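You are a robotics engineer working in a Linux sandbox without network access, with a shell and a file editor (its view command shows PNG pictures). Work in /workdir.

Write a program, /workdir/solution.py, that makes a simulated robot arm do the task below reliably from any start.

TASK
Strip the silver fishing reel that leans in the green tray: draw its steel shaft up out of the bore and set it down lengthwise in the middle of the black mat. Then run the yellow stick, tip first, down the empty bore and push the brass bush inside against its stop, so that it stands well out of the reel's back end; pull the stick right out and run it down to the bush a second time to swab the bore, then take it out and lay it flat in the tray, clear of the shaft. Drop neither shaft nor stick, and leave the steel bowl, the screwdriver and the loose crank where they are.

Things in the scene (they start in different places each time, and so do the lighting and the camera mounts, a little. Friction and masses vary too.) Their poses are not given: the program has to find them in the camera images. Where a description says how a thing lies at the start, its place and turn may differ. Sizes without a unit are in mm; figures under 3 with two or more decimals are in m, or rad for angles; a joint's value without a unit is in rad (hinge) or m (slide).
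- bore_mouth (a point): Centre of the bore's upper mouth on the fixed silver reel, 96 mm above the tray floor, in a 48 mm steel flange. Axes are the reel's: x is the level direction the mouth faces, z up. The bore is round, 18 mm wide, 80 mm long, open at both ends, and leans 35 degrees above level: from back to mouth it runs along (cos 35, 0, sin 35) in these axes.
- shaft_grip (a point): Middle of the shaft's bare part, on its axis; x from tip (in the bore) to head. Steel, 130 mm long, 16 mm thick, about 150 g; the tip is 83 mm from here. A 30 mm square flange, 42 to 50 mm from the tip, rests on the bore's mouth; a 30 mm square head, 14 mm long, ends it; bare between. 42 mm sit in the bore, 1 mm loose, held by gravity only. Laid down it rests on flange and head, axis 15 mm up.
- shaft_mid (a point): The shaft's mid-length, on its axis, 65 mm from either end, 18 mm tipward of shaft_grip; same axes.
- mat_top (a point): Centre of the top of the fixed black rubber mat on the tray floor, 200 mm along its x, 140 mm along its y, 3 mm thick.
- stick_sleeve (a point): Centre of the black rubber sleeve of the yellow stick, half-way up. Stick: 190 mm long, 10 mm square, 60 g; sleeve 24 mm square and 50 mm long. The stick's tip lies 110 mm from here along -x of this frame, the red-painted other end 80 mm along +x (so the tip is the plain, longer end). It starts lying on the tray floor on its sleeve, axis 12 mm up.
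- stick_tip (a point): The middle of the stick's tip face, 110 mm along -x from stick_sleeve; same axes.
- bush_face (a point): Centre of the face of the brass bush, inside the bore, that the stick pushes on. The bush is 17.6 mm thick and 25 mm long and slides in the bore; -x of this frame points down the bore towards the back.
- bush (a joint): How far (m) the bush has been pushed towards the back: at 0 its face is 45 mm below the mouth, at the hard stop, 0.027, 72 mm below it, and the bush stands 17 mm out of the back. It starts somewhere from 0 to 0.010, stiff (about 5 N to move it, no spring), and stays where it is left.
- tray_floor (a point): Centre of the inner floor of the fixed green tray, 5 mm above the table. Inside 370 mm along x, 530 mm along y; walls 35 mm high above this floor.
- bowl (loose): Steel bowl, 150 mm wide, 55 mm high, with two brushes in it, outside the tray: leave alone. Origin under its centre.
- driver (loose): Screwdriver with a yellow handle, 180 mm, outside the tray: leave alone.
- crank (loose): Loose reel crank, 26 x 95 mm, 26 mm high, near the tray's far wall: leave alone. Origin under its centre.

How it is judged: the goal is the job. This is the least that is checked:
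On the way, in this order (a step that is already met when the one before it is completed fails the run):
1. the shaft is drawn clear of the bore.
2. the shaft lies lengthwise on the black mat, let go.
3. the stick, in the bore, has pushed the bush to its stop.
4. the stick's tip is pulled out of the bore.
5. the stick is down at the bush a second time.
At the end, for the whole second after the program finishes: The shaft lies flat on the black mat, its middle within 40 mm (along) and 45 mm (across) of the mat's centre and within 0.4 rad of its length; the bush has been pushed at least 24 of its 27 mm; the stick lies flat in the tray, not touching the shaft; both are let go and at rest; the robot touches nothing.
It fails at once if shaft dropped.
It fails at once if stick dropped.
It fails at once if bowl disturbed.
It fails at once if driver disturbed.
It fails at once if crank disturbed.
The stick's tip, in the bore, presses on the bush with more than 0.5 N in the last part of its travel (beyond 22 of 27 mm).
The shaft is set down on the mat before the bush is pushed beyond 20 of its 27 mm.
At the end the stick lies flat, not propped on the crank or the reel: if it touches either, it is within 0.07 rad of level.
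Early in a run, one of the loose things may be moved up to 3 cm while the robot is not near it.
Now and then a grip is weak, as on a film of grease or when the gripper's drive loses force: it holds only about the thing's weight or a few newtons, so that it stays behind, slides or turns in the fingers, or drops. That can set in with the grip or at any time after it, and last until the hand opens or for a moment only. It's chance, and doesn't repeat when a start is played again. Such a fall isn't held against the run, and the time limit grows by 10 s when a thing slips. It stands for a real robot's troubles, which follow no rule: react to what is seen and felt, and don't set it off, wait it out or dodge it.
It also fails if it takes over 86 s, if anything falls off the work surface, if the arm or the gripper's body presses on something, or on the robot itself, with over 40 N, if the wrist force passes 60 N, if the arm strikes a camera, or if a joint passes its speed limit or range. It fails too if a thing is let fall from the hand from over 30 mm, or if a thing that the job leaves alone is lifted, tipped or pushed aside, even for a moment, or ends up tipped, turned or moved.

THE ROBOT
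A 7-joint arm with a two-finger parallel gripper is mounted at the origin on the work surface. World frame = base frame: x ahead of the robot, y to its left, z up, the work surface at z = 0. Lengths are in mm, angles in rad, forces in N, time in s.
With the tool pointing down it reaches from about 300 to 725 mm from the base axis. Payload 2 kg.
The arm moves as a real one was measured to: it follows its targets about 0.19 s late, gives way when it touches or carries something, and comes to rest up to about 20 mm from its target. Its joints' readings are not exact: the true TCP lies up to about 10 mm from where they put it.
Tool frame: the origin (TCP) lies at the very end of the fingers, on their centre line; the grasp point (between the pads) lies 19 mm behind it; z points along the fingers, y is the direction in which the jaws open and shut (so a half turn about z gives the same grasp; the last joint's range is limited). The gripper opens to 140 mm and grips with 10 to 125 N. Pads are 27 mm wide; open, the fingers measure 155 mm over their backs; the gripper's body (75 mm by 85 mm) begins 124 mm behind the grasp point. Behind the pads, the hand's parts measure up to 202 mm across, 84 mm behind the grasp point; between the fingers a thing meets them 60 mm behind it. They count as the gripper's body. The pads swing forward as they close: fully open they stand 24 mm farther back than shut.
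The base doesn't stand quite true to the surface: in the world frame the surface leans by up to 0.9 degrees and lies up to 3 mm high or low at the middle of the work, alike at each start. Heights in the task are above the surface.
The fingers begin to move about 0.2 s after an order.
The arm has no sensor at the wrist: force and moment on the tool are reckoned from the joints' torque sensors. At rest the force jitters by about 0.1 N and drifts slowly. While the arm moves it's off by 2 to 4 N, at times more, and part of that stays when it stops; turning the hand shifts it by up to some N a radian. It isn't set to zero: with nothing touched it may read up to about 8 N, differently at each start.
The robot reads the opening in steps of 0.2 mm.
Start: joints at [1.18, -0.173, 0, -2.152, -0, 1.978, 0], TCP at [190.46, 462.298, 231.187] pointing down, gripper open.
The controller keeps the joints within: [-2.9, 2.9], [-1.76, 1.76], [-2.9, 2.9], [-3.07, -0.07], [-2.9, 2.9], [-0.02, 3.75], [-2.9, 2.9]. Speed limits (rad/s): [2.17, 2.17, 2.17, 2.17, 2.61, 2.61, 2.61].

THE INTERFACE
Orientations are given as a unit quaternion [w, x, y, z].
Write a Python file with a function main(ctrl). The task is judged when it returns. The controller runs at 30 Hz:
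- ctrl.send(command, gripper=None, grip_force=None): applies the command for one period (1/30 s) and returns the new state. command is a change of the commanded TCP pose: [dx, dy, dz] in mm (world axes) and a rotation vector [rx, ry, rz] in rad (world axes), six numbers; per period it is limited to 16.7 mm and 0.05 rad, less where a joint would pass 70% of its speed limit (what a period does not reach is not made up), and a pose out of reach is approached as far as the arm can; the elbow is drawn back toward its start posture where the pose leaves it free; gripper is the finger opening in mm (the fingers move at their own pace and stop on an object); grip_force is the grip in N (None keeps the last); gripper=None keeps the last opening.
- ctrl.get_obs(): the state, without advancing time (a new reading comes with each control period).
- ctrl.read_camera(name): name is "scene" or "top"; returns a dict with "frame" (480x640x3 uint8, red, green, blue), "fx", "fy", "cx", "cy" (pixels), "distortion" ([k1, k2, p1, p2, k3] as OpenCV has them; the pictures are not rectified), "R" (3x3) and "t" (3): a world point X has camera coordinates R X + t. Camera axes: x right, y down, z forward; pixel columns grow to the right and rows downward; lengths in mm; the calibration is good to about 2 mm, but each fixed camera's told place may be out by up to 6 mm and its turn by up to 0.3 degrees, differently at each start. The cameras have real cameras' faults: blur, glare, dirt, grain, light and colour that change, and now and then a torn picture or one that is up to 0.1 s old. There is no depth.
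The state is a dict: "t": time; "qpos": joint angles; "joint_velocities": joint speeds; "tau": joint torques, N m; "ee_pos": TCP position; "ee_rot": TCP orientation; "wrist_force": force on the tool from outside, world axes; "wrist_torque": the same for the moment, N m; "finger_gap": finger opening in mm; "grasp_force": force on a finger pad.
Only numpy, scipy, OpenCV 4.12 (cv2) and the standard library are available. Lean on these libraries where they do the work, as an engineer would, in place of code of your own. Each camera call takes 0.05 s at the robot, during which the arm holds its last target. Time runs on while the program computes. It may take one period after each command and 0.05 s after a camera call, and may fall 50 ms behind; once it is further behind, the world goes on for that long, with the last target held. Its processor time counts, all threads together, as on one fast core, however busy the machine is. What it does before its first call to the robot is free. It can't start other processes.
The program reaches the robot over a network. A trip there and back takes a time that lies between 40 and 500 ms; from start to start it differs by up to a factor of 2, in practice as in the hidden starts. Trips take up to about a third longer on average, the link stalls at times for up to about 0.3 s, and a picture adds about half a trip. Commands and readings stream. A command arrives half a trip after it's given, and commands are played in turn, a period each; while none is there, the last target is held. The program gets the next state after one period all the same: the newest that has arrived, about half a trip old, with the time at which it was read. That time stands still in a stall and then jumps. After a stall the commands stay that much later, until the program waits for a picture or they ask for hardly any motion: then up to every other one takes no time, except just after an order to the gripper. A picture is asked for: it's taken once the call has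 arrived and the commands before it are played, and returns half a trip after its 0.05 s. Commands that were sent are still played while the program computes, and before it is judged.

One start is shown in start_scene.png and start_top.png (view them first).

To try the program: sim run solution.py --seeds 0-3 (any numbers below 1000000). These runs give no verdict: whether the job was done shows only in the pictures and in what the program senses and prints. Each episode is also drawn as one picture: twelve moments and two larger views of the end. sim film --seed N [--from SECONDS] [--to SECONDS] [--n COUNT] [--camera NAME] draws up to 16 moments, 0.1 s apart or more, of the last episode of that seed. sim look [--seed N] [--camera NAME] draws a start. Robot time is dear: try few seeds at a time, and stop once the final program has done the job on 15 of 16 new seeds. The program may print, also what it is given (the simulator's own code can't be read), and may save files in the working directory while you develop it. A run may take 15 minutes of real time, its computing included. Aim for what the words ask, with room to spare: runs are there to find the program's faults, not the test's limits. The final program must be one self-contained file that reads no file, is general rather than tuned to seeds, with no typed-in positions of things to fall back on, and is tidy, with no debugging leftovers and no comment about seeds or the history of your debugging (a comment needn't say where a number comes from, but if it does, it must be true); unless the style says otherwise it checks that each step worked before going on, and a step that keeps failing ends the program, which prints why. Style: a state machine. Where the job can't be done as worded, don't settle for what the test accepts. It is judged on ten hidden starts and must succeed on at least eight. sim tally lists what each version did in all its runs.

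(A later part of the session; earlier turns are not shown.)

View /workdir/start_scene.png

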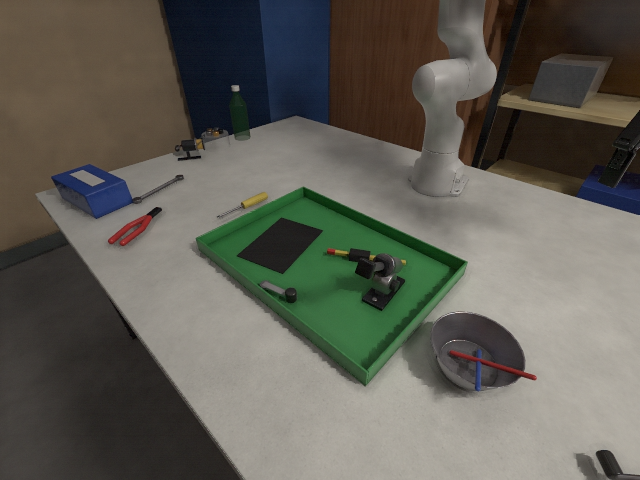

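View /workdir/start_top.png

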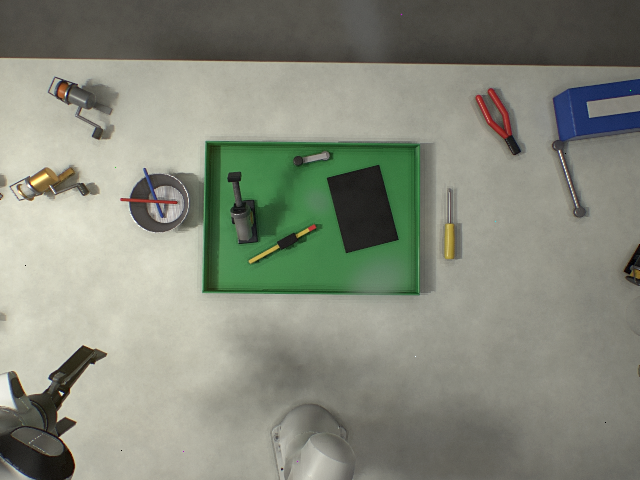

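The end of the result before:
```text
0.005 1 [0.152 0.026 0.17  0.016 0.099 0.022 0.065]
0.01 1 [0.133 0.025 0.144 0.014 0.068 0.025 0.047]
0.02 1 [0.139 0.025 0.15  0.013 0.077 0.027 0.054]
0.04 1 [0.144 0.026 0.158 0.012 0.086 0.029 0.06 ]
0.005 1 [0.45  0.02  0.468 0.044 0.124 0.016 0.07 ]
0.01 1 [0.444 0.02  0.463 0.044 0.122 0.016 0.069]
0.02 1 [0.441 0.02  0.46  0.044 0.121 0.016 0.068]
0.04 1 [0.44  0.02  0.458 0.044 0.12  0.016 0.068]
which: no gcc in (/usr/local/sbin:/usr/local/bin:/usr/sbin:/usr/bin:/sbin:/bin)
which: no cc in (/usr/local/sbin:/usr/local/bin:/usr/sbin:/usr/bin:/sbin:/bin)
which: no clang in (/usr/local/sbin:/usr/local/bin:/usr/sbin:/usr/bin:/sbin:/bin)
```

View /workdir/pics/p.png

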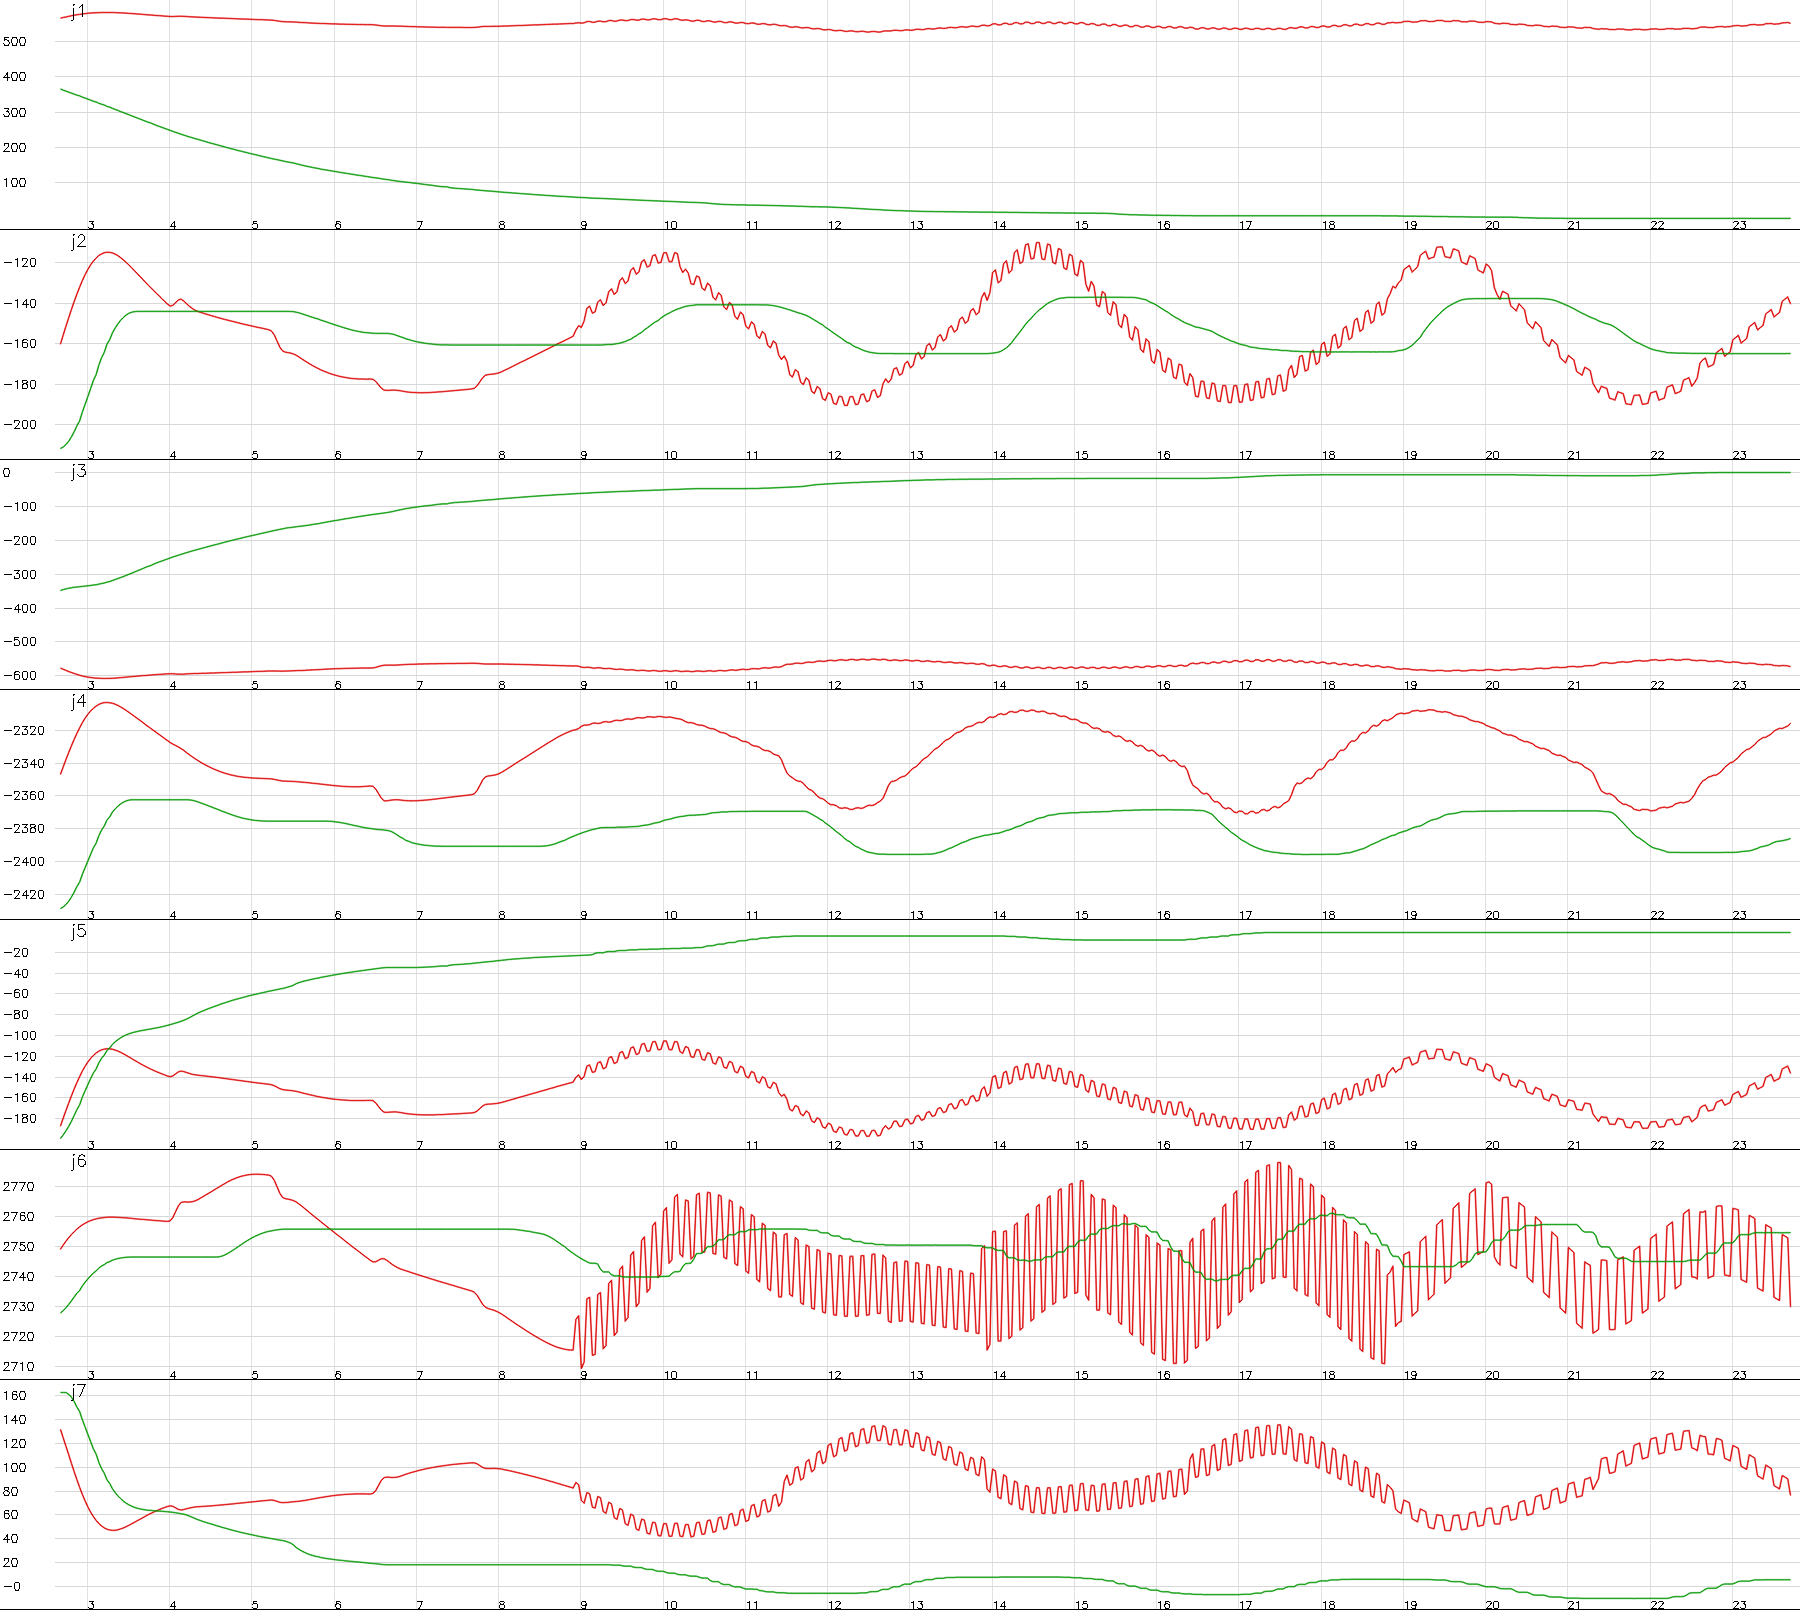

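```bash
cd /workdir; sed -i 's/@(q0-qn)/@((q0-qn)*W)/; s/def emulate(U,kn=0.02)/def emulate(U,kn=0.02,W=np.array([0,0,1,0,0,0,0]))/' dev/a4.py; cat > dev/a5.py <<'E'
import sys;sys.path.insert(0,'dev')
from a4 import *
from scipy.optimize import least_squares
D=load()
for W in ([0,0,1,0,0,0,0],[0,0,1,0,1,0,0]):
  for kn in (.015,.02,.025):
    print(W,kn,[np.abs(emulate(U,kn,np.array(W))[0][:-7]-np.array([o['qpos'] for o in O])[7:]).mean(0) for U,O in D])
rows=[[] for j in range(7)]
for U,O in D:
    Qc=emulate(U,.02)[0];Q=np.array([o['qpos'] for o in O]);V=np.array([o['joint_velocities'] for o in O]);T=np.array([o['tau'] for o in O])
    Qd=np.vstack([Qc[:2],Qc[:-2]])
    for j in range(7):
        m=(np.abs(V[:,j])>.01)&(np.abs(V[:,j])<.3)&(np.arange(len(U))<(640 if len(rows[6])==0 else 265))
        A=np.c_[np.sign(V[:,j]),V[:,j],np.gradient(V[:,j])*30,np.ones(len(U))]
        c=np.linalg.lstsq(A[m],(Qd-Q)[m,j],rcond=None)[0];print(j+1,c*[1000,1,1000,1000],np.std(A[m]@c-(Qd-Q)[m,j])*1e3,T[m,j].mean())
        rows[j].append(np.clip(np.c_[(Qd-Q-.17*V)[:,j]*1e3,V[:,j]*250,T[:,j]],-45,45))
R=[np.vstack(r) for r in rows]
plot(np.arange(len(R[0]))/30,[(f'j{j+1}',R[j]) for j in range(7)],'pics/p.png')
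E
python3 dev/a5.py
```

View /workdir/pics/p.png

```text
[0, 0, 1, 0, 0, 0, 0] 0.015 [array([0.024, 0.021, 0.029, 0.013, 0.048, 0.027, 0.043]), array([0.034, 0.023, 0.044, 0.042, 0.025, 0.015, 0.039])]
[0, 0, 1, 0, 0, 0, 0] 0.02 [array([0.049, 0.022, 0.059, 0.012, 0.086, 0.029, 0.071]), array([0.022, 0.024, 0.017, 0.042, 0.034, 0.015, 0.045])]
[0, 0, 1, 0, 0, 0, 0] 0.025 [array([0.07 , 0.023, 0.086, 0.012, 0.117, 0.03 , 0.092]), array([0.026, 0.024, 0.013, 0.042, 0.04 , 0.015, 0.049])]
[0, 0, 1, 0, 1, 0, 0] 0.015 [array([0.079, 0.024, 0.107, 0.011, 0.168, 0.034, 0.127]), array([0.022, 0.023, 0.034, 0.042, 0.028, 0.015, 0.041])]
[0, 0, 1, 0, 1, 0, 0] 0.02 [array([0.094, 0.024, 0.126, 0.011, 0.191, 0.034, 0.143]), array([0.012, 0.024, 0.008, 0.041, 0.036, 0.015, 0.047])]
[0, 0, 1, 0, 1, 0, 0] 0.025 [array([0.104, 0.024, 0.138, 0.011, 0.205, 0.035, 0.153]), array([0.027, 0.024, 0.013, 0.041, 0.041, 0.015, 0.05 ])]
1 [ 12.639   0.05   13.444 -42.862] 21.07283620058592 -0.28819919150756035
2 [18.788  0.219 26.587 -5.047] 12.565540873889757 -13.828050016482585
3 [29.464  0.196 17.725 40.047] 20.64911455372295 2.381168486205306
4 [12.022  0.227 25.727  9.746] 9.968467693848124 21.9630068827803
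5 [23.435  0.518  6.115 79.508] 41.870402610192556 1.3253019714243917
6 [21.56   0.178 13.366  6.965] 8.518111234038733 3.83379457954218
7 [ 57.417   0.272  15.    -38.017] 26.55338423900343 -0.28070886790072413
1 [-4.991 -0.065 48.513  4.991] 13.8942188350203 0.030794766910472105
2 [17.63   0.291 24.389 15.663] 10.836620508320088 -24.776742236430724
3 [ 12.758  -0.026 -35.257 -45.984] 15.742604998962326 2.1281234601174726
4 [14.894  0.278 32.624 34.845] 10.796831441832019 24.879877906029353
5 [31.445  0.166  2.794 12.163] 5.100873293567768 1.2450779488979187
6 [21.901  0.204 17.977 -3.503] 2.8374166592512706 4.3527363183364915
7 [ 35.26    0.229  15.764 -26.671] 8.753414201571477 -0.12904147720301473
```

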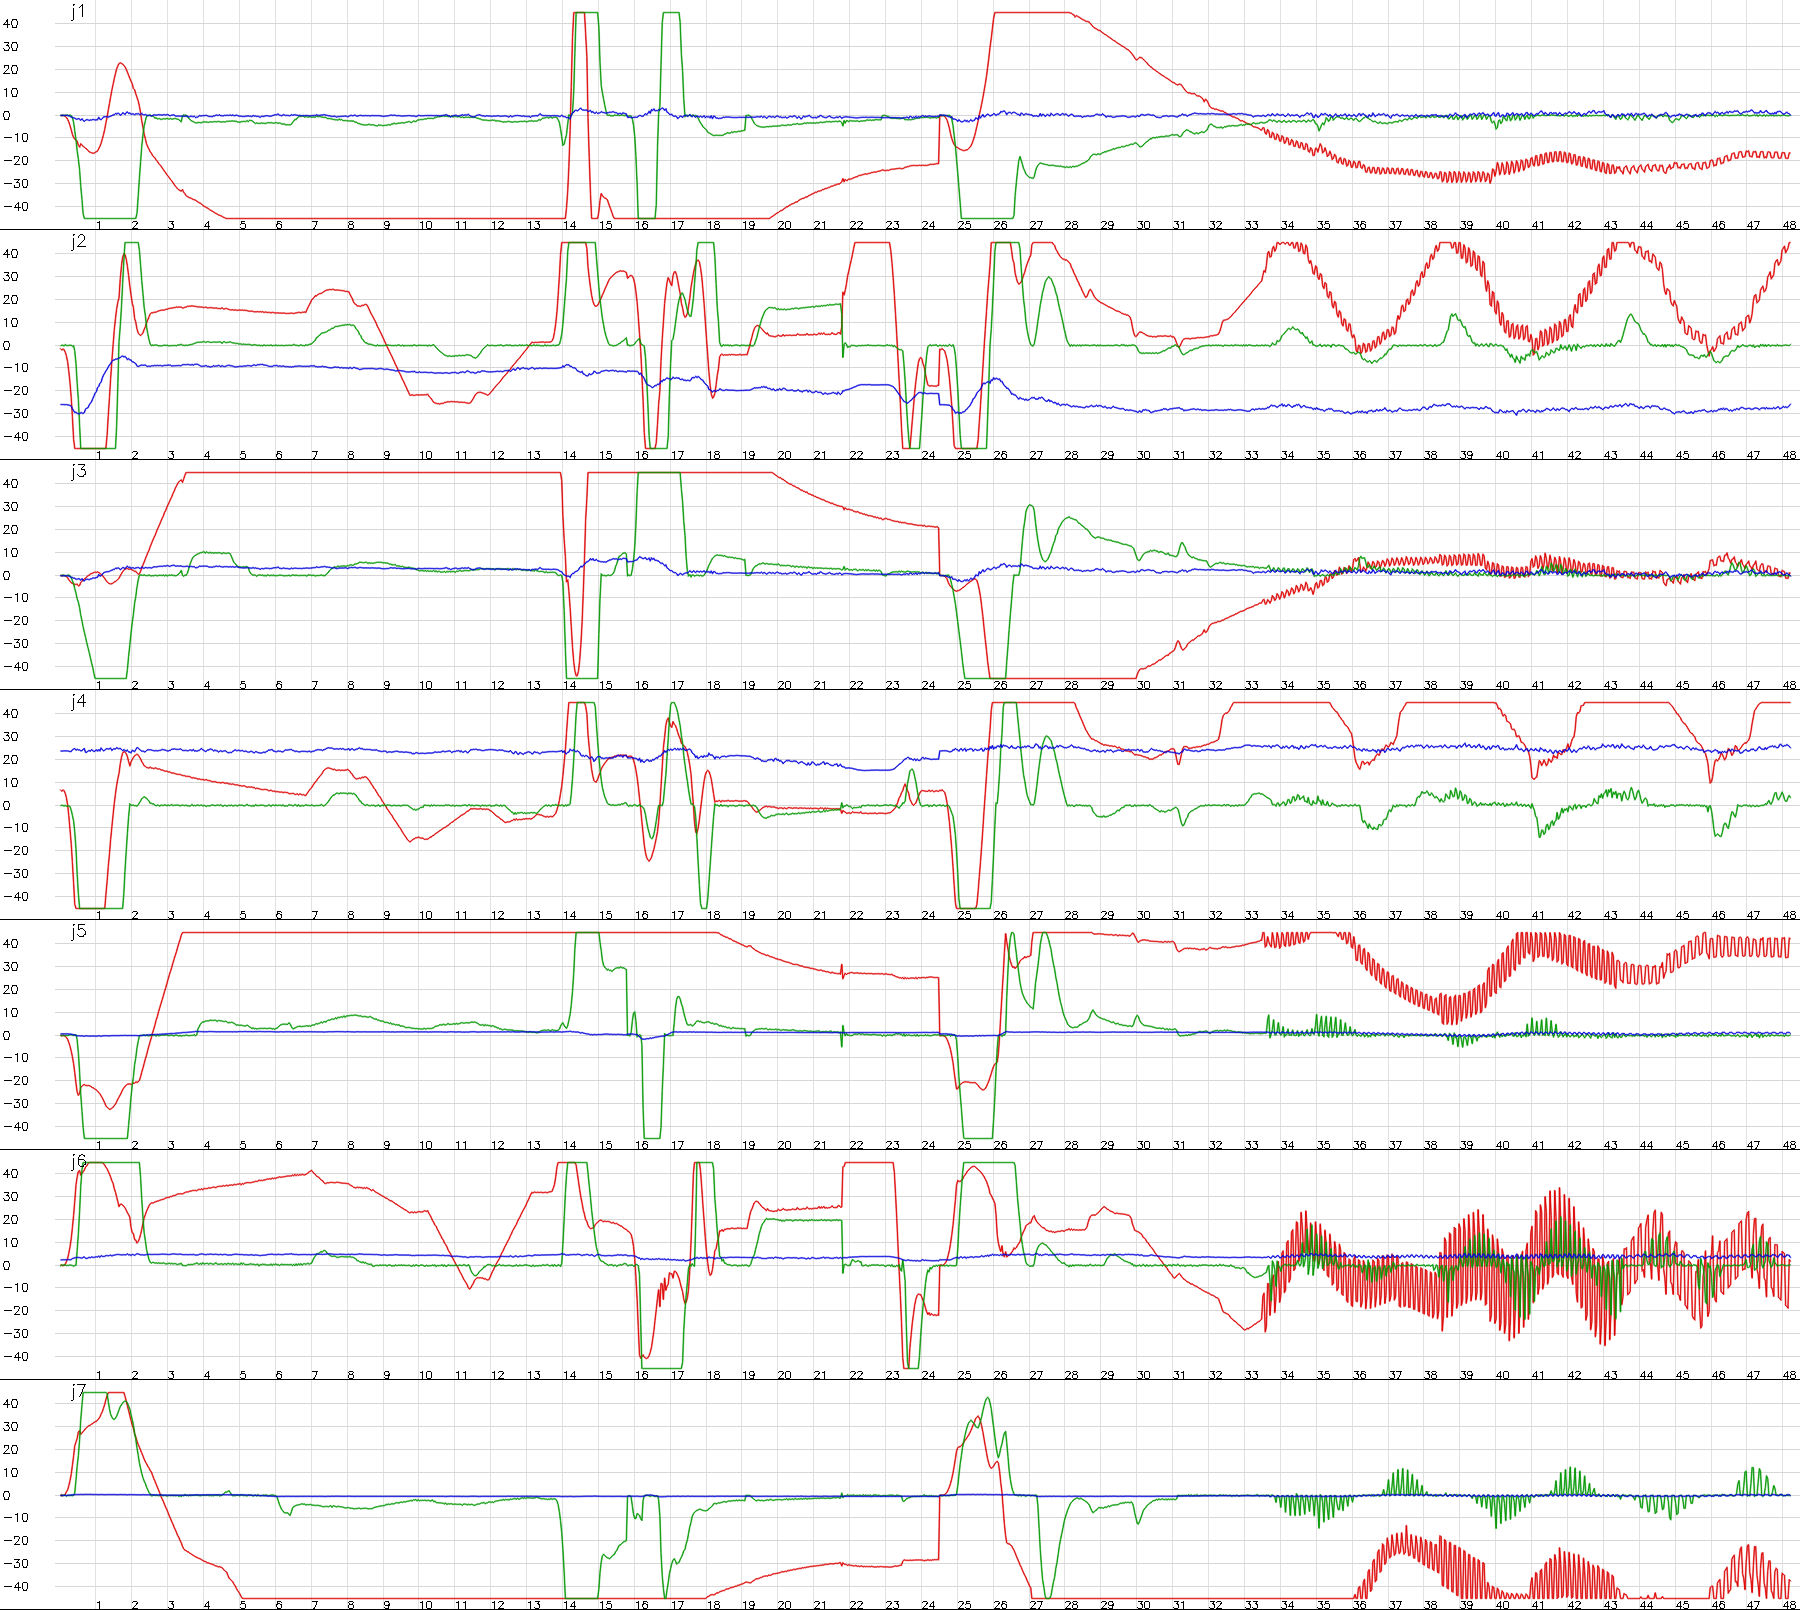

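```bash
cd /workdir; cat > dev/a6.py <<'E'
import sys;sys.path.insert(0,'dev')
from a4 import *
D=load();A=[];b=[]
for U,O in D:
    Q=np.array([o['qpos'] for o in O]);t=np.array([o['t'] for o in O])
    for i in range(12,len(Q)-10,5):
        if t[i+10]-t[i-12]>23/30: continue
        def nv(q):
            n=np.linalg.svd(fk(q)[2])[2][-1];return n*np.sign(n[2])
        b.append(nv(Q[i+5])@(Q[i+10]-Q[i])/10);A.append(nv(Q[i+5])*(q0-Q[i+5]))
A=np.array(A);b=np.array(b)
c=np.linalg.lstsq(A,b,rcond=None)[0];print(c*100,np.std(b),np.std(A@c-b))
plot(np.arange(len(b))/6,[('null',np.c_[b,A@c,A[:,2]*.02]*1e3)],'pics/p.png',H=500)
E
python3 dev/a6.py
```

View /workdir/pics/p.png

```text
[ 0.001  6.525  2.092 24.847  6.666 15.905  0.279] 0.0017725289220797949 0.0006003876202087474
```

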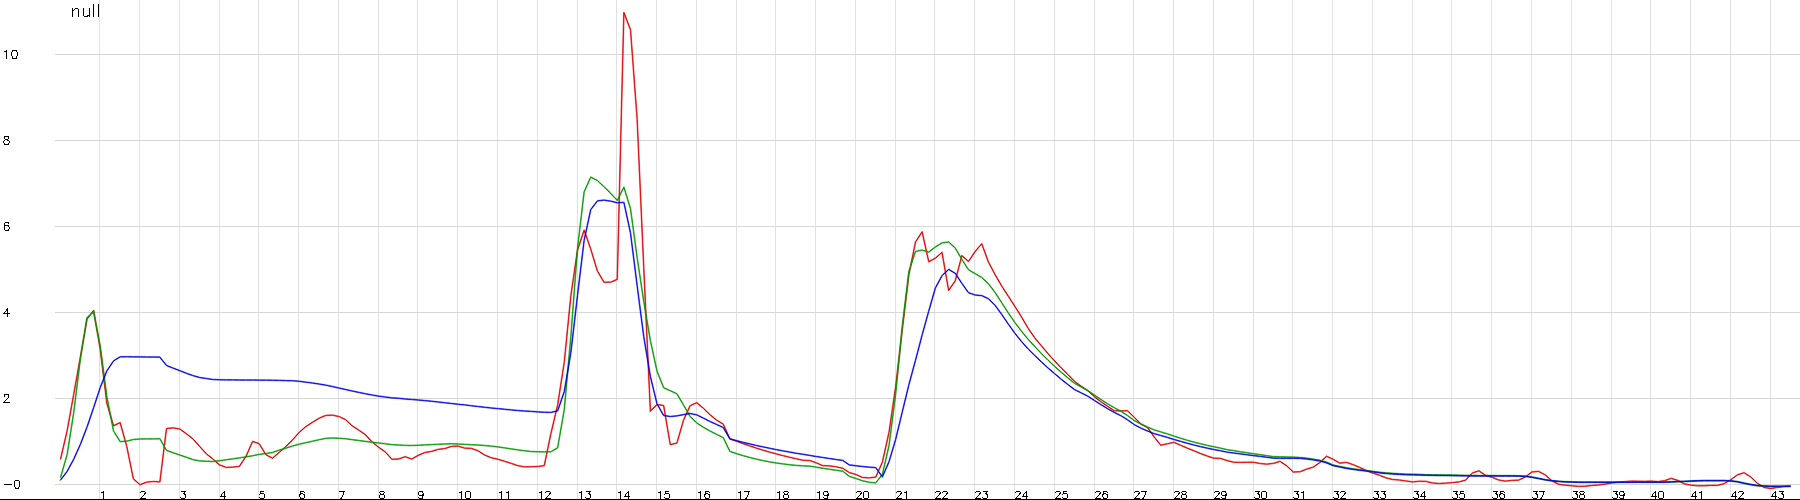

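```bash
cd /workdir; cat > dev/a7.py <<'E'
import sys;sys.path.insert(0,'dev')
from a4 import *
from scipy.optimize import least_squares
D=load();DS=[]
for k,(U,O) in enumerate(D):
    n=(645,len(U))[k];U=U[:n];O=O[:n]
    Q=np.array([o['qpos'] for o in O]);t=np.array([o['t'] for o in O])
    DS.append((U,Q,t,np.array([fk(q)[2] for q in Q]),np.array([o['tau'] for o in O])))
def f(w): return np.concatenate([(emulate(U,.01,w)[0][:-8]-Q[8:])[::5,[0,2,4,6]].ravel() for U,Q,*_ in DS])
for w in ([0,2,2,2,0,0,0],[0,0,2,2,0,0,0],[0,2,2,2,0,2,0],[0,2,2,2,2,2,0],[0,2,2,2,2,2,2],[0,2.5,2.5,2.5,0,0,0],[0,2.5,2.5,2.5,2.5,2.5,0]): print(w,np.std(f(np.array(w))))
w=least_squares(f,np.array([0,2,2,2,1,2,0.])+.01,diff_step=1e-2,max_nfev=6);print(w.x,np.std(w.fun))
QC=[emulate(U,.01,w.x)[0] for U,*_ in DS]
pickle.dump((DS,QC,w.x),open('data/fit.pkl','wb'))
E
time python3 dev/a7.py; cat > dev/a8.py <<'E'
import sys;sys.path.insert(0,'dev')
from a4 import *
from scipy.optimize import least_squares
DS,QC,W=pickle.load(open('data/fit.pkl','rb'))
def sim(X,Qc,J,t):
    d,tau,m,b,g=[X[:,i*7:i*7+7] for i in range(5)];d=np.abs(d)/1e3;m=np.abs(m)/1e3+1e-4;tau=tau/100
    q=np.tile(q0,(len(X),1));v=q*0;out=[];h=1/120;ex=np.r_[np.diff(t),0]
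    for i in range(len(Qc)):
        for k in range(4+(60 if ex[i-1]>.4 else 0)):
            c=Qc[max(i-2,0)]
            y=m*v/h+c-q-(b+g*J[i,2]/500)/1e3
            v=np.sign(y)*np.maximum(np.abs(y)-d,0)/(m/h+tau+h);q=q+v*h
        out.append(q)
    return np.array(out)
def res(X):
    r=[]
    for (U,Q,t,J,T),Qc in zip(DS,QC):
        dq=sim(X,Qc,J,t)-Q[:,None]
        P=np.linalg.pinv(J)@J
        r.append((np.einsum('tij,tnj->nti',P,dq)+.1*dq.transpose(1,0,2)).reshape(len(X),-1)*1e3)
    return np.hstack(r+[(X-x0)*.5])
x0=np.r_[10,20,10,12,20,20,28,[19]*7,20,25,20,20,5,8,3,[0]*14].astype(float)
jac=lambda x:(lambda R:((R[1:]-R[0])/.1).T)(res(np.vstack([x,x+.1*np.eye(35)])))
s=least_squares(lambda x:res(x[None])[0],x0,jac,loss='soft_l1',f_scale=3,max_nfev=25);print(s.x.reshape(5,7),np.std(s.fun))
r=s.fun[:-35].reshape(-1,7)
plot(np.arange(len(r))/30,[('even',r[:,1::2]),('odd',r[:,::2])],'pics/p.png',H=350)
E
time python3 dev/a8.py
```

View /workdir/pics/p.png

```text
[0, 2, 2, 2, 0, 0, 0] 0.0516188934095624
[0, 0, 2, 2, 0, 0, 0] 0.040309023832793694
[0, 2, 2, 2, 0, 2, 0] 0.052013708727888415
[0, 2, 2, 2, 2, 2, 0] 0.1185087691074661
[0, 2, 2, 2, 2, 2, 2] 0.13133391127987903
[0, 2.5, 2.5, 2.5, 0, 0, 0] 0.07207389180563879
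[0, 2.5, 2.5, 2.5, 2.5, 2.5, 0] 0.13045913388472338
[ 0.043  6.23   2.234 14.6    2.376  5.732  0.407] 0.024880455844842518
[[ 10.068  20.149   4.873  21.452  18.834  28.536  36.029]
 [ 15.477  24.949  21.142  27.694  27.494  18.664  23.256]
 [ 14.517  31.983   6.161  19.931  16.787  18.026  29.096]
 [-18.241 -85.058   9.215  -9.944  29.821  -6.03  -30.011]
 [ -0.    -85.396 148.208  37.782 -53.874  11.123   0.   ]] 12.2396333617423

real	0m23.095s
user	0m23.636s
sys	0m0.056s

real	0m3.324s
user	0m10.209s
sys	0m0.064s
```

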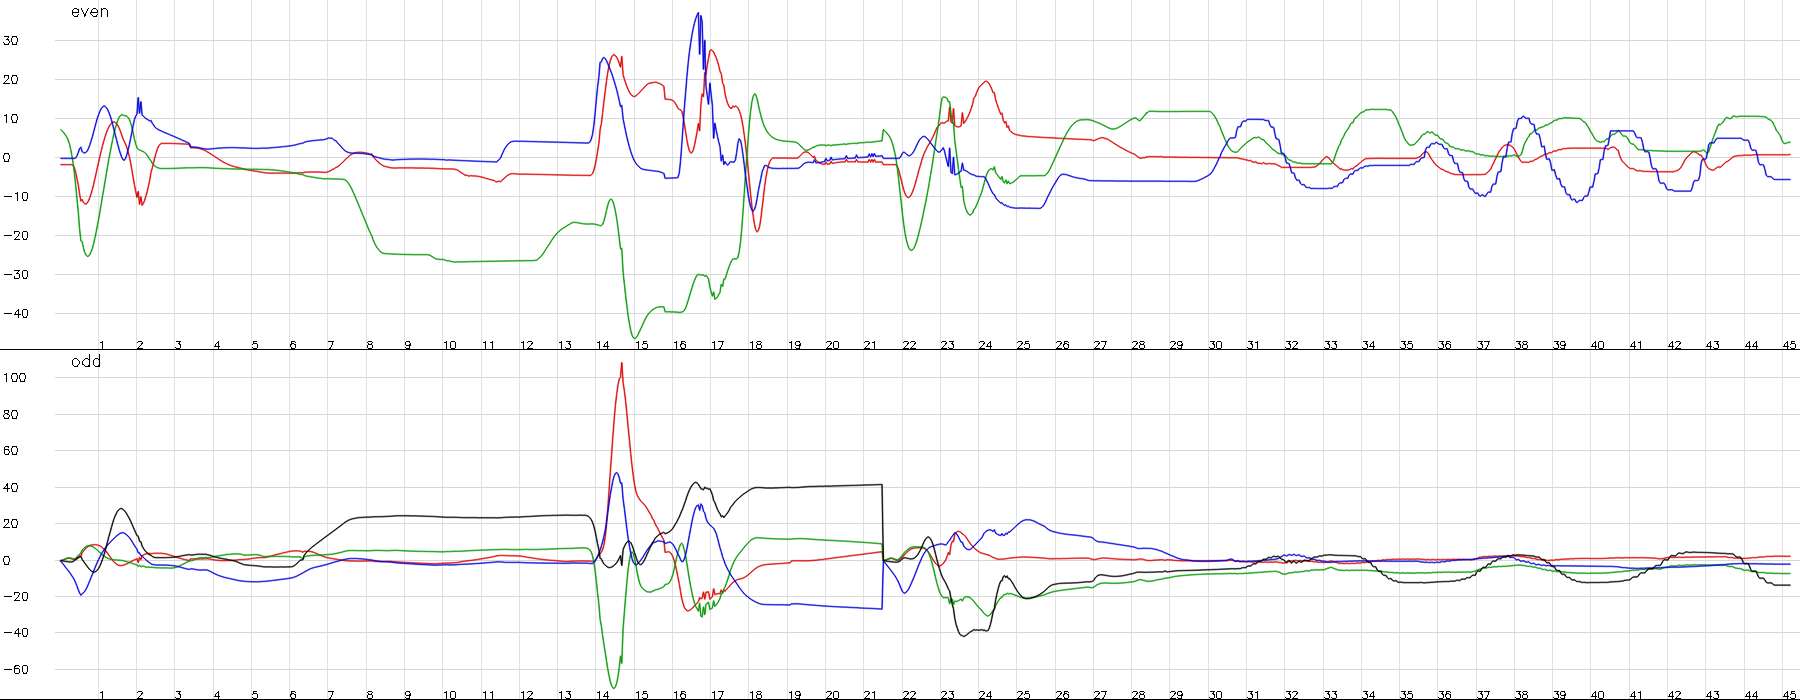

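```bash
cd /workdir; cat > dev/model.py <<'E'
import numpy as np
from kin import *
MS=[4.97,.647,3.23,3.59,1.226,1.667,.735,1.1]
CM=np.array([[.004,.002,-.048],[-.003,-.029,.003],[.0275,.039,-.0665],[-.053,.104,.027],[-.012,.041,-.038],[.06,-.014,-.01],[.01,-.004,.062],[0,0,.18]])
IN=[.01,.02,.03,.025,.025,.004,.01,.005]
def parts(q):
    T=np.eye(4);ax=[];og=[];Ts=[]
    for (a,d,sa),th in zip(DH,q):
        a/=1e3;d/=1e3;ca=1-abs(sa);c,s=np.cos(th),np.sin(th)
        T=T@np.array([[c,-s,0,a],[s*ca,c*ca,-sa,-d*sa],[s*sa,c*sa,ca,d*ca],[0,0,0,1]])
        ax.append(T[:3,2]);og.append(T[:3,3]);Ts.append(T)
    ax=np.array(ax);og=np.array(og);M=np.zeros((7,7))
    for i in range(8):
        k=min(i,6);c=Ts[k][:3,:3]@CM[i]+og[k];m=(np.arange(7)<=k)[:,None]
        Jv=np.cross(ax,c-og)*m;M+=MS[i]*Jv@Jv.T+IN[i]*(ax*m)@(ax*m).T
    return M,np.cross(ax,og[6]-og).T,np.cross(ax,ax[6]).T,ax.T,np.cross(ax,T[:3,0]).T,np.cross(ax,T[:3,1]).T
# X: Kq7 Dq7 f7 kx kr dx dr L arm g4
def stepper(X,P,h):
    M,J0,Jl,Jw,Jx,Jy=P;E=np.exp(X[:,:27]);I=np.eye(7)
    Jv=J0+E[:,25,None,None]*Jl;A=Jv.transpose(0,2,1)@Jv;B=Jw.T@Jw;e=lambda i:E[:,i,None,None]
    K=E[:,:7,None]*I+e(21)*A+e(22)*B;D=E[:,7:14,None]*I+e(23)*A+e(24)*B;M=M+e(26)*I
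    g=X[:,27:31]@np.array([J0[2]*10,Jl[2],Jx[2],Jy[2]]);f=E[:,14:21];H=M/h+D+h*K
    def st(q,v,c,ext=0):
        y=np.einsum('nij,nj->ni',M,v)/h+np.einsum('nij,nj->ni',K,c-q)+g+ext;v=v.copy()
        for it in range(8):
            for j in range(7):
                r=y[:,j]-(H[:,j]*v).sum(1)+H[:,j,j]*v[:,j];v[:,j]=(r-np.minimum(np.maximum(r,-f[:,j]),f[:,j]))/H[:,j,j]
        return q+v*h,v
    return st
E
cat > dev/a9.py <<'E'
import sys;sys.path.insert(0,'dev')
from a4 import *
from model import *
from scipy.optimize import least_squares
DS,QC,W=pickle.load(open('data/fit.pkl','rb'))
PS=[[parts(q) for q in d[1]] for d in DS]
QC2=[]
for (U,Q,t,J,T),Qc in zip(DS,QC):   # same commanded pose, elbow taken from the measurement
    out=[]
    for i in range(len(Q)):
        pt,Rt,_=fk(Qc[i]);q=Q[min(i+11,len(Q)-1)].copy()
        for it in range(4):
            p,R,Jq=fk(q);q+=np.linalg.pinv(Jq)@np.r_[pt-p,Ro.from_matrix(Rt@R.T).as_rotvec()]
        out.append(q)
    QC2.append(np.array(out))
def sim(X,Qc,P,t,Q,off):
    q=np.tile(Q[0],(len(X),1));v=q*0;out=[];ex=np.r_[np.diff(t),0]
    for i in range(len(Qc)):
        st=stepper(X,P[i],1/60)
        for k in range(2+(20 if ex[i-1]>.4 else 0)): q,v=st(q,v,Qc[max(i-2,0)]+off*min(1,i/60))
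        out.append(q)
    return np.array(out)
def res(X):
    r=[]
    for k,((U,Q,t,J,T),Qc,Pp) in enumerate(zip(DS,QC2,PS)):
        dq=sim(X,Qc,Pp,t,Q,X[:,31:38]*.02*k)-Q[:,None]
        P=np.linalg.pinv(J)@J
        r.append((np.einsum('tij,tnj->nti',P,dq)).reshape(len(X),-1)*1e3)
    return np.hstack(r+[(X-x0)*5])
x0=np.r_[np.log([40,30,50,25,35,25,10,4,6,5,5,3,2,1,.6,1,.6,1,.5,.5,.3,750,15,37,2,.107,.1]),[0]*11]
n=len(x0)
jac=lambda x:(lambda R:((R[1:]-R[0])/.01).T)(res(np.vstack([x,x+.01*np.eye(n)])))
s=least_squares(lambda x:res(x[None])[0],x0,jac,loss='soft_l1',f_scale=2,max_nfev=15);print(np.exp(s.x[:21]).reshape(3,7),np.exp(s.x[21:27]),s.x[27:],np.std(s.fun))
np.save('data/model.npy',s.x)
r=s.fun[:-n].reshape(-1,7)
plot(np.arange(len(r))/30,[('even',r[:,1::2]),('odd',r[:,::2])],'pics/p.png',H=350)
E
time OMP_NUM_THREADS=1 python3 dev/a9.py
```

View /workdir/pics/p.png

```text
[[14.281 24.175 37.382 17.679 22.617 23.481  5.793]
 [ 3.297  7.319  6.744  6.677  4.632  4.153  2.269]
 [ 0.314  0.669  0.625  0.72   0.555  0.571  0.261]] [328.722  16.73   50.747   2.913   0.082   0.403] [-0.239 -0.916 -0.107 -0.003 -0.698 -1.458  1.645 -1.748 -0.98   0.26   1.749] 4.353891824425337

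real	0m35.593s
user	0m35.104s
sys	0m0.153s
```

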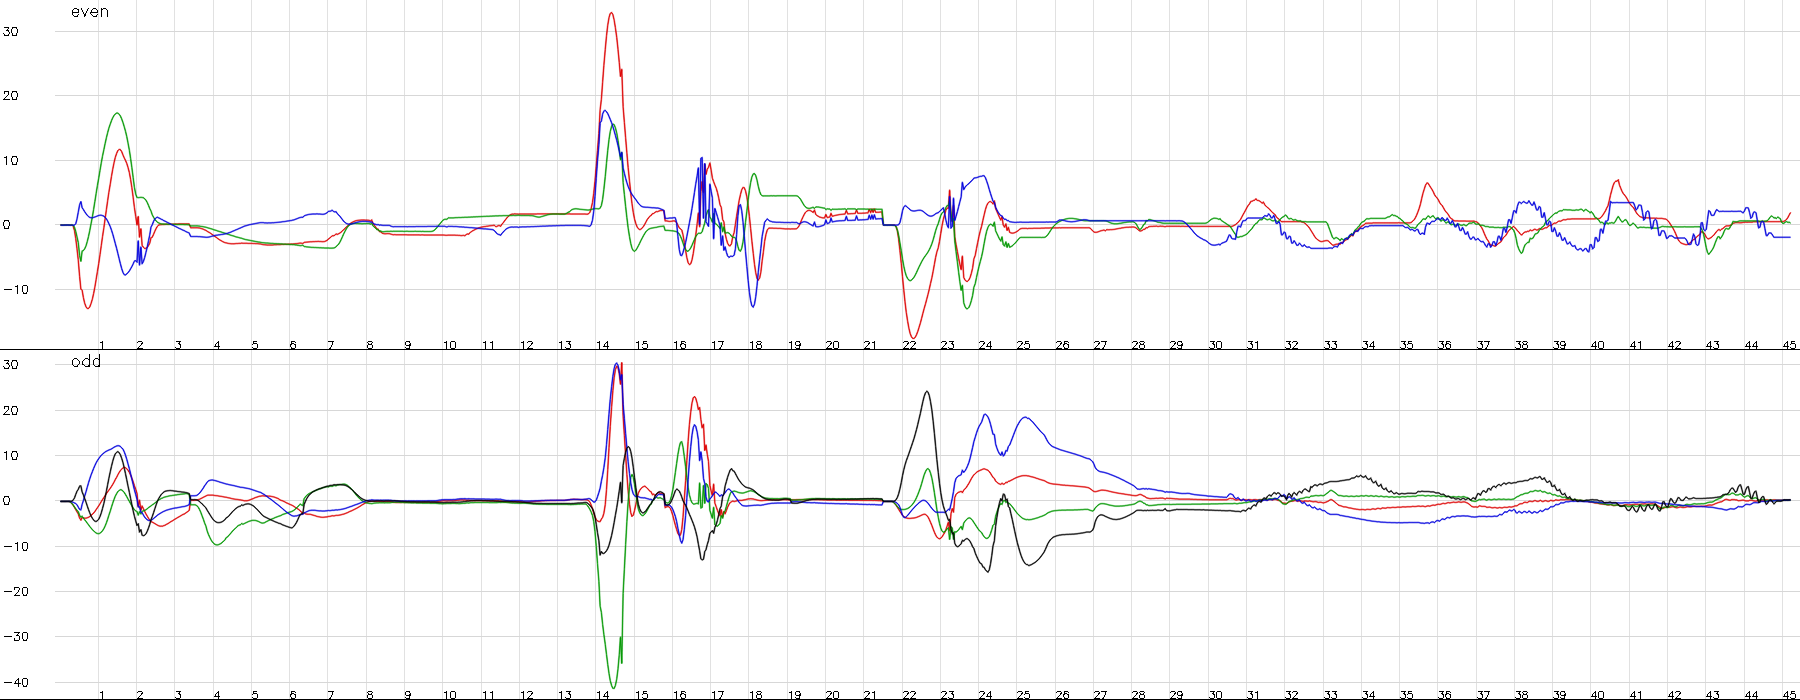

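```bash
cd /workdir; python3 - <<'E'
s=open('dev/a9.py').read()
s=s.replace("PS=[[","QC=[emulate(np.c_[U[:,:3]/np.maximum(1,np.linalg.norm(U[:,:3],axis=1)/16.667)[:,None],U[:,3:]],.01,W)[0] for U,*_ in DS]\nPS=[[").replace("X[:,31:38]*.02*k","X[:,31:38]*.002*k")
open('dev/a9.py','w').write(s)
E
OMP_NUM_THREADS=1 python3 dev/a9.py
cat > dev/tune.py <<'E'
import sys;sys.path.insert(0,'dev')
from a4 import *
from model import *
xm=np.load('data/model.npy')
def ik(p,R):
    q=np.array([np.arctan2(p[1],p[0]),0,0,-2.3,0,2.7,0])
    for i in range(60):
        a,B,J=fk(q);Ji=np.linalg.pinv(J);q+=.5*Ji@np.r_[p-a,Ro.from_matrix(R@B.T).as_rotvec()]-.3*(np.eye(7)-Ji@J)[2]*q[2]
    return q
def traj():
    P=[np.array([10,40,-40,.1,.2,.1])];w=[0]
    def mv(d,T,W,lin=0):
        a=P[-1];d=np.r_[d,0,0,0][:6]
        for s in np.arange(1,int(T*30)+1)/int(T*30): P.append(a+(d-a)*(s if lin else s*s*(3-2*s)));w.append(W)
    mv([0,0,0],1,0);mv([0,0,0],.6,0);mv([0,0,0],.5,1)
    mv([-3,3,-4],.4,0);mv([-3,3,-4],.5,0);mv([-3,3,-4],.2,1);mv([-25,3,-4],1,2,1);mv([-85,3,-4],1.5,1,1);mv([-85,3,-4],.5,1)
    mv([5,3,-4],1.6,1);mv([5,3,-4],.7,1);mv([-20,3,-4],1,2,1);mv([-8,3,-4],.5,1);mv([-8,0,-1],.3,0);mv([-8,0,-1],.5,0);mv([-25,0,-1],1,2,1);mv([-25,0,-1],2,1)
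    return np.array(P),np.array(w)
TR,WT=traj()
CASES=[([600,100,170],.4,1.,1.,2,.002),([700,-150,170],-.3,1.15,.9,3,.0005),([760,0,170],0,.85,1.15,3,0),([620,-100,170],.5,1,1.2,4,.001)]
def run(C,case,mode):
    p,yaw,fs,gs,dl,drift=case;R=Ro.from_euler('ZYX',[yaw,-.6,np.pi]).as_matrix();qn=ik(np.array(p,float),R);J=fk(qn)[2];Ji=np.linalg.pinv(J)
    n=np.linalg.svd(J)[2][-1];N=len(C);X=np.tile(xm,(N,1));X[:,14:21]+=np.log(fs);X[:,27:31]*=gs-1;P=parts(qn);st=stepper(X,P,1/60)
    E=np.exp(xm);Jv=P[1]+E[25]*P[2];Ki=np.linalg.inv(np.diag(E[:7])+E[21]*Jv.T@Jv+E[22]*P[3].T@P[3]);f=E[14:21]
    ref=np.c_[TR[:,:3]@R.T,TR[:,3:]@R.T]@Ji.T;Pj=Ji@J
    al,ki,kp,lam,v0,lag,sm,lead=[C[:,i,None] for i in range(8)]
    q=np.tile(ref[0],(N,1));v=q*0;I=q*0;s=q*0;cs=[q]*6;m=q.copy();m2=q.copy();out=[]
    for i in range(len(ref)):
        m=m+(ref[max(i-3,0)]-m)/lag;m2=m2+(m-m2)/lag;e=(m2-q)@Pj.T;dr=ref[i]-ref[max(i-1,0)]
        I=I+ki*e/30;vd=(dr+n*drift)*30+lam*e
        if mode==0: s=s+sm*(np.tanh(vd/v0)-s)
        else: s=s+(np.sign(vd)-s)*sm*np.tanh(np.abs(vd)/v0)
        cs.append(ref[i]+lead*dr+I+kp*e+(al*f*s)@Ki@Pj.T+n*drift*i)
        for k in range(2): q,v=st(q,v,cs[-1-dl])
        x=(q-ref[i])@J.T;x=np.c_[x[:,:3]@R,x[:,3:]@R];out.append(x[:,:3]+np.cross(x[:,3:],[-110,0,0]))
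    return np.array(out)
def cost(C,mode): return np.sqrt(np.mean([((run(C,c,mode)[:,:,1:]**2).sum(2)*WT[:,None]).sum(0)/WT.sum() for c in CASES],0))
rng=np.random.default_rng(0);rows=[]
print('plain',cost(np.array([[0,k,kp,1,1,3,1,0] for k in (0,1,2) for kp in (0,.5)]),0))
for mode in (0,1):
    mu=np.log([.8,1.2,.3,3,.01,3,.7,.5]);sd=np.array([.2,.5,.8,.7,.8,.25,.3,.8])
    for it in range(9):
        Z=mu+sd*rng.normal(size=(300,8));Z[:,6]=np.minimum(Z[:,6],0);Z[:,5]=np.maximum(Z[:,5],0);c=cost(np.exp(Z),mode);b=Z[np.argsort(c)[:30]];mu=b.mean(0);sd=b.std(0)*1.15
    C=np.exp(mu)[None];print(mode,np.round(C,4).tolist(),cost(C,mode))
    rows+=[(f'mode{mode}',np.clip(run(C,c,mode)[:,0,1:],-5,5)) for c in CASES]
plot(np.arange(len(TR))/30,rows,'pics/p.png',H=140,W=1400)
E
time OMP_NUM_THREADS=1 python3 dev/tune.py
```

View /workdir/pics/p.png

```text
[[16.433 20.831 33.57  11.953 24.891 25.247  6.844]
 [ 3.767  5.866  7.008  4.223  4.149  4.36   2.002]
 [ 0.326  0.646  0.41   0.511  0.547  0.563  0.226]] [277.704  10.912  41.282   2.079   0.11    0.346] [-0.202 -0.726 -0.166 -0.012 -0.4    0.446  0.391 -0.501 -0.865  1.131  0.479] 3.5279170336188823
plain [3.137 2.354 2.984 2.083 3.084 1.964]
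0 [[1.1733, 0.2319, 1.0967, 2.6138, 0.0067, 3.1054, 0.4939, 1.0652]] [0.546]
1 [[1.0616, 0.3103, 1.2525, 2.8862, 0.0349, 3.2498, 0.8102, 2.8823]] [0.555]

real	1m10.913s
user	1m9.161s
sys	0m0.437s
```

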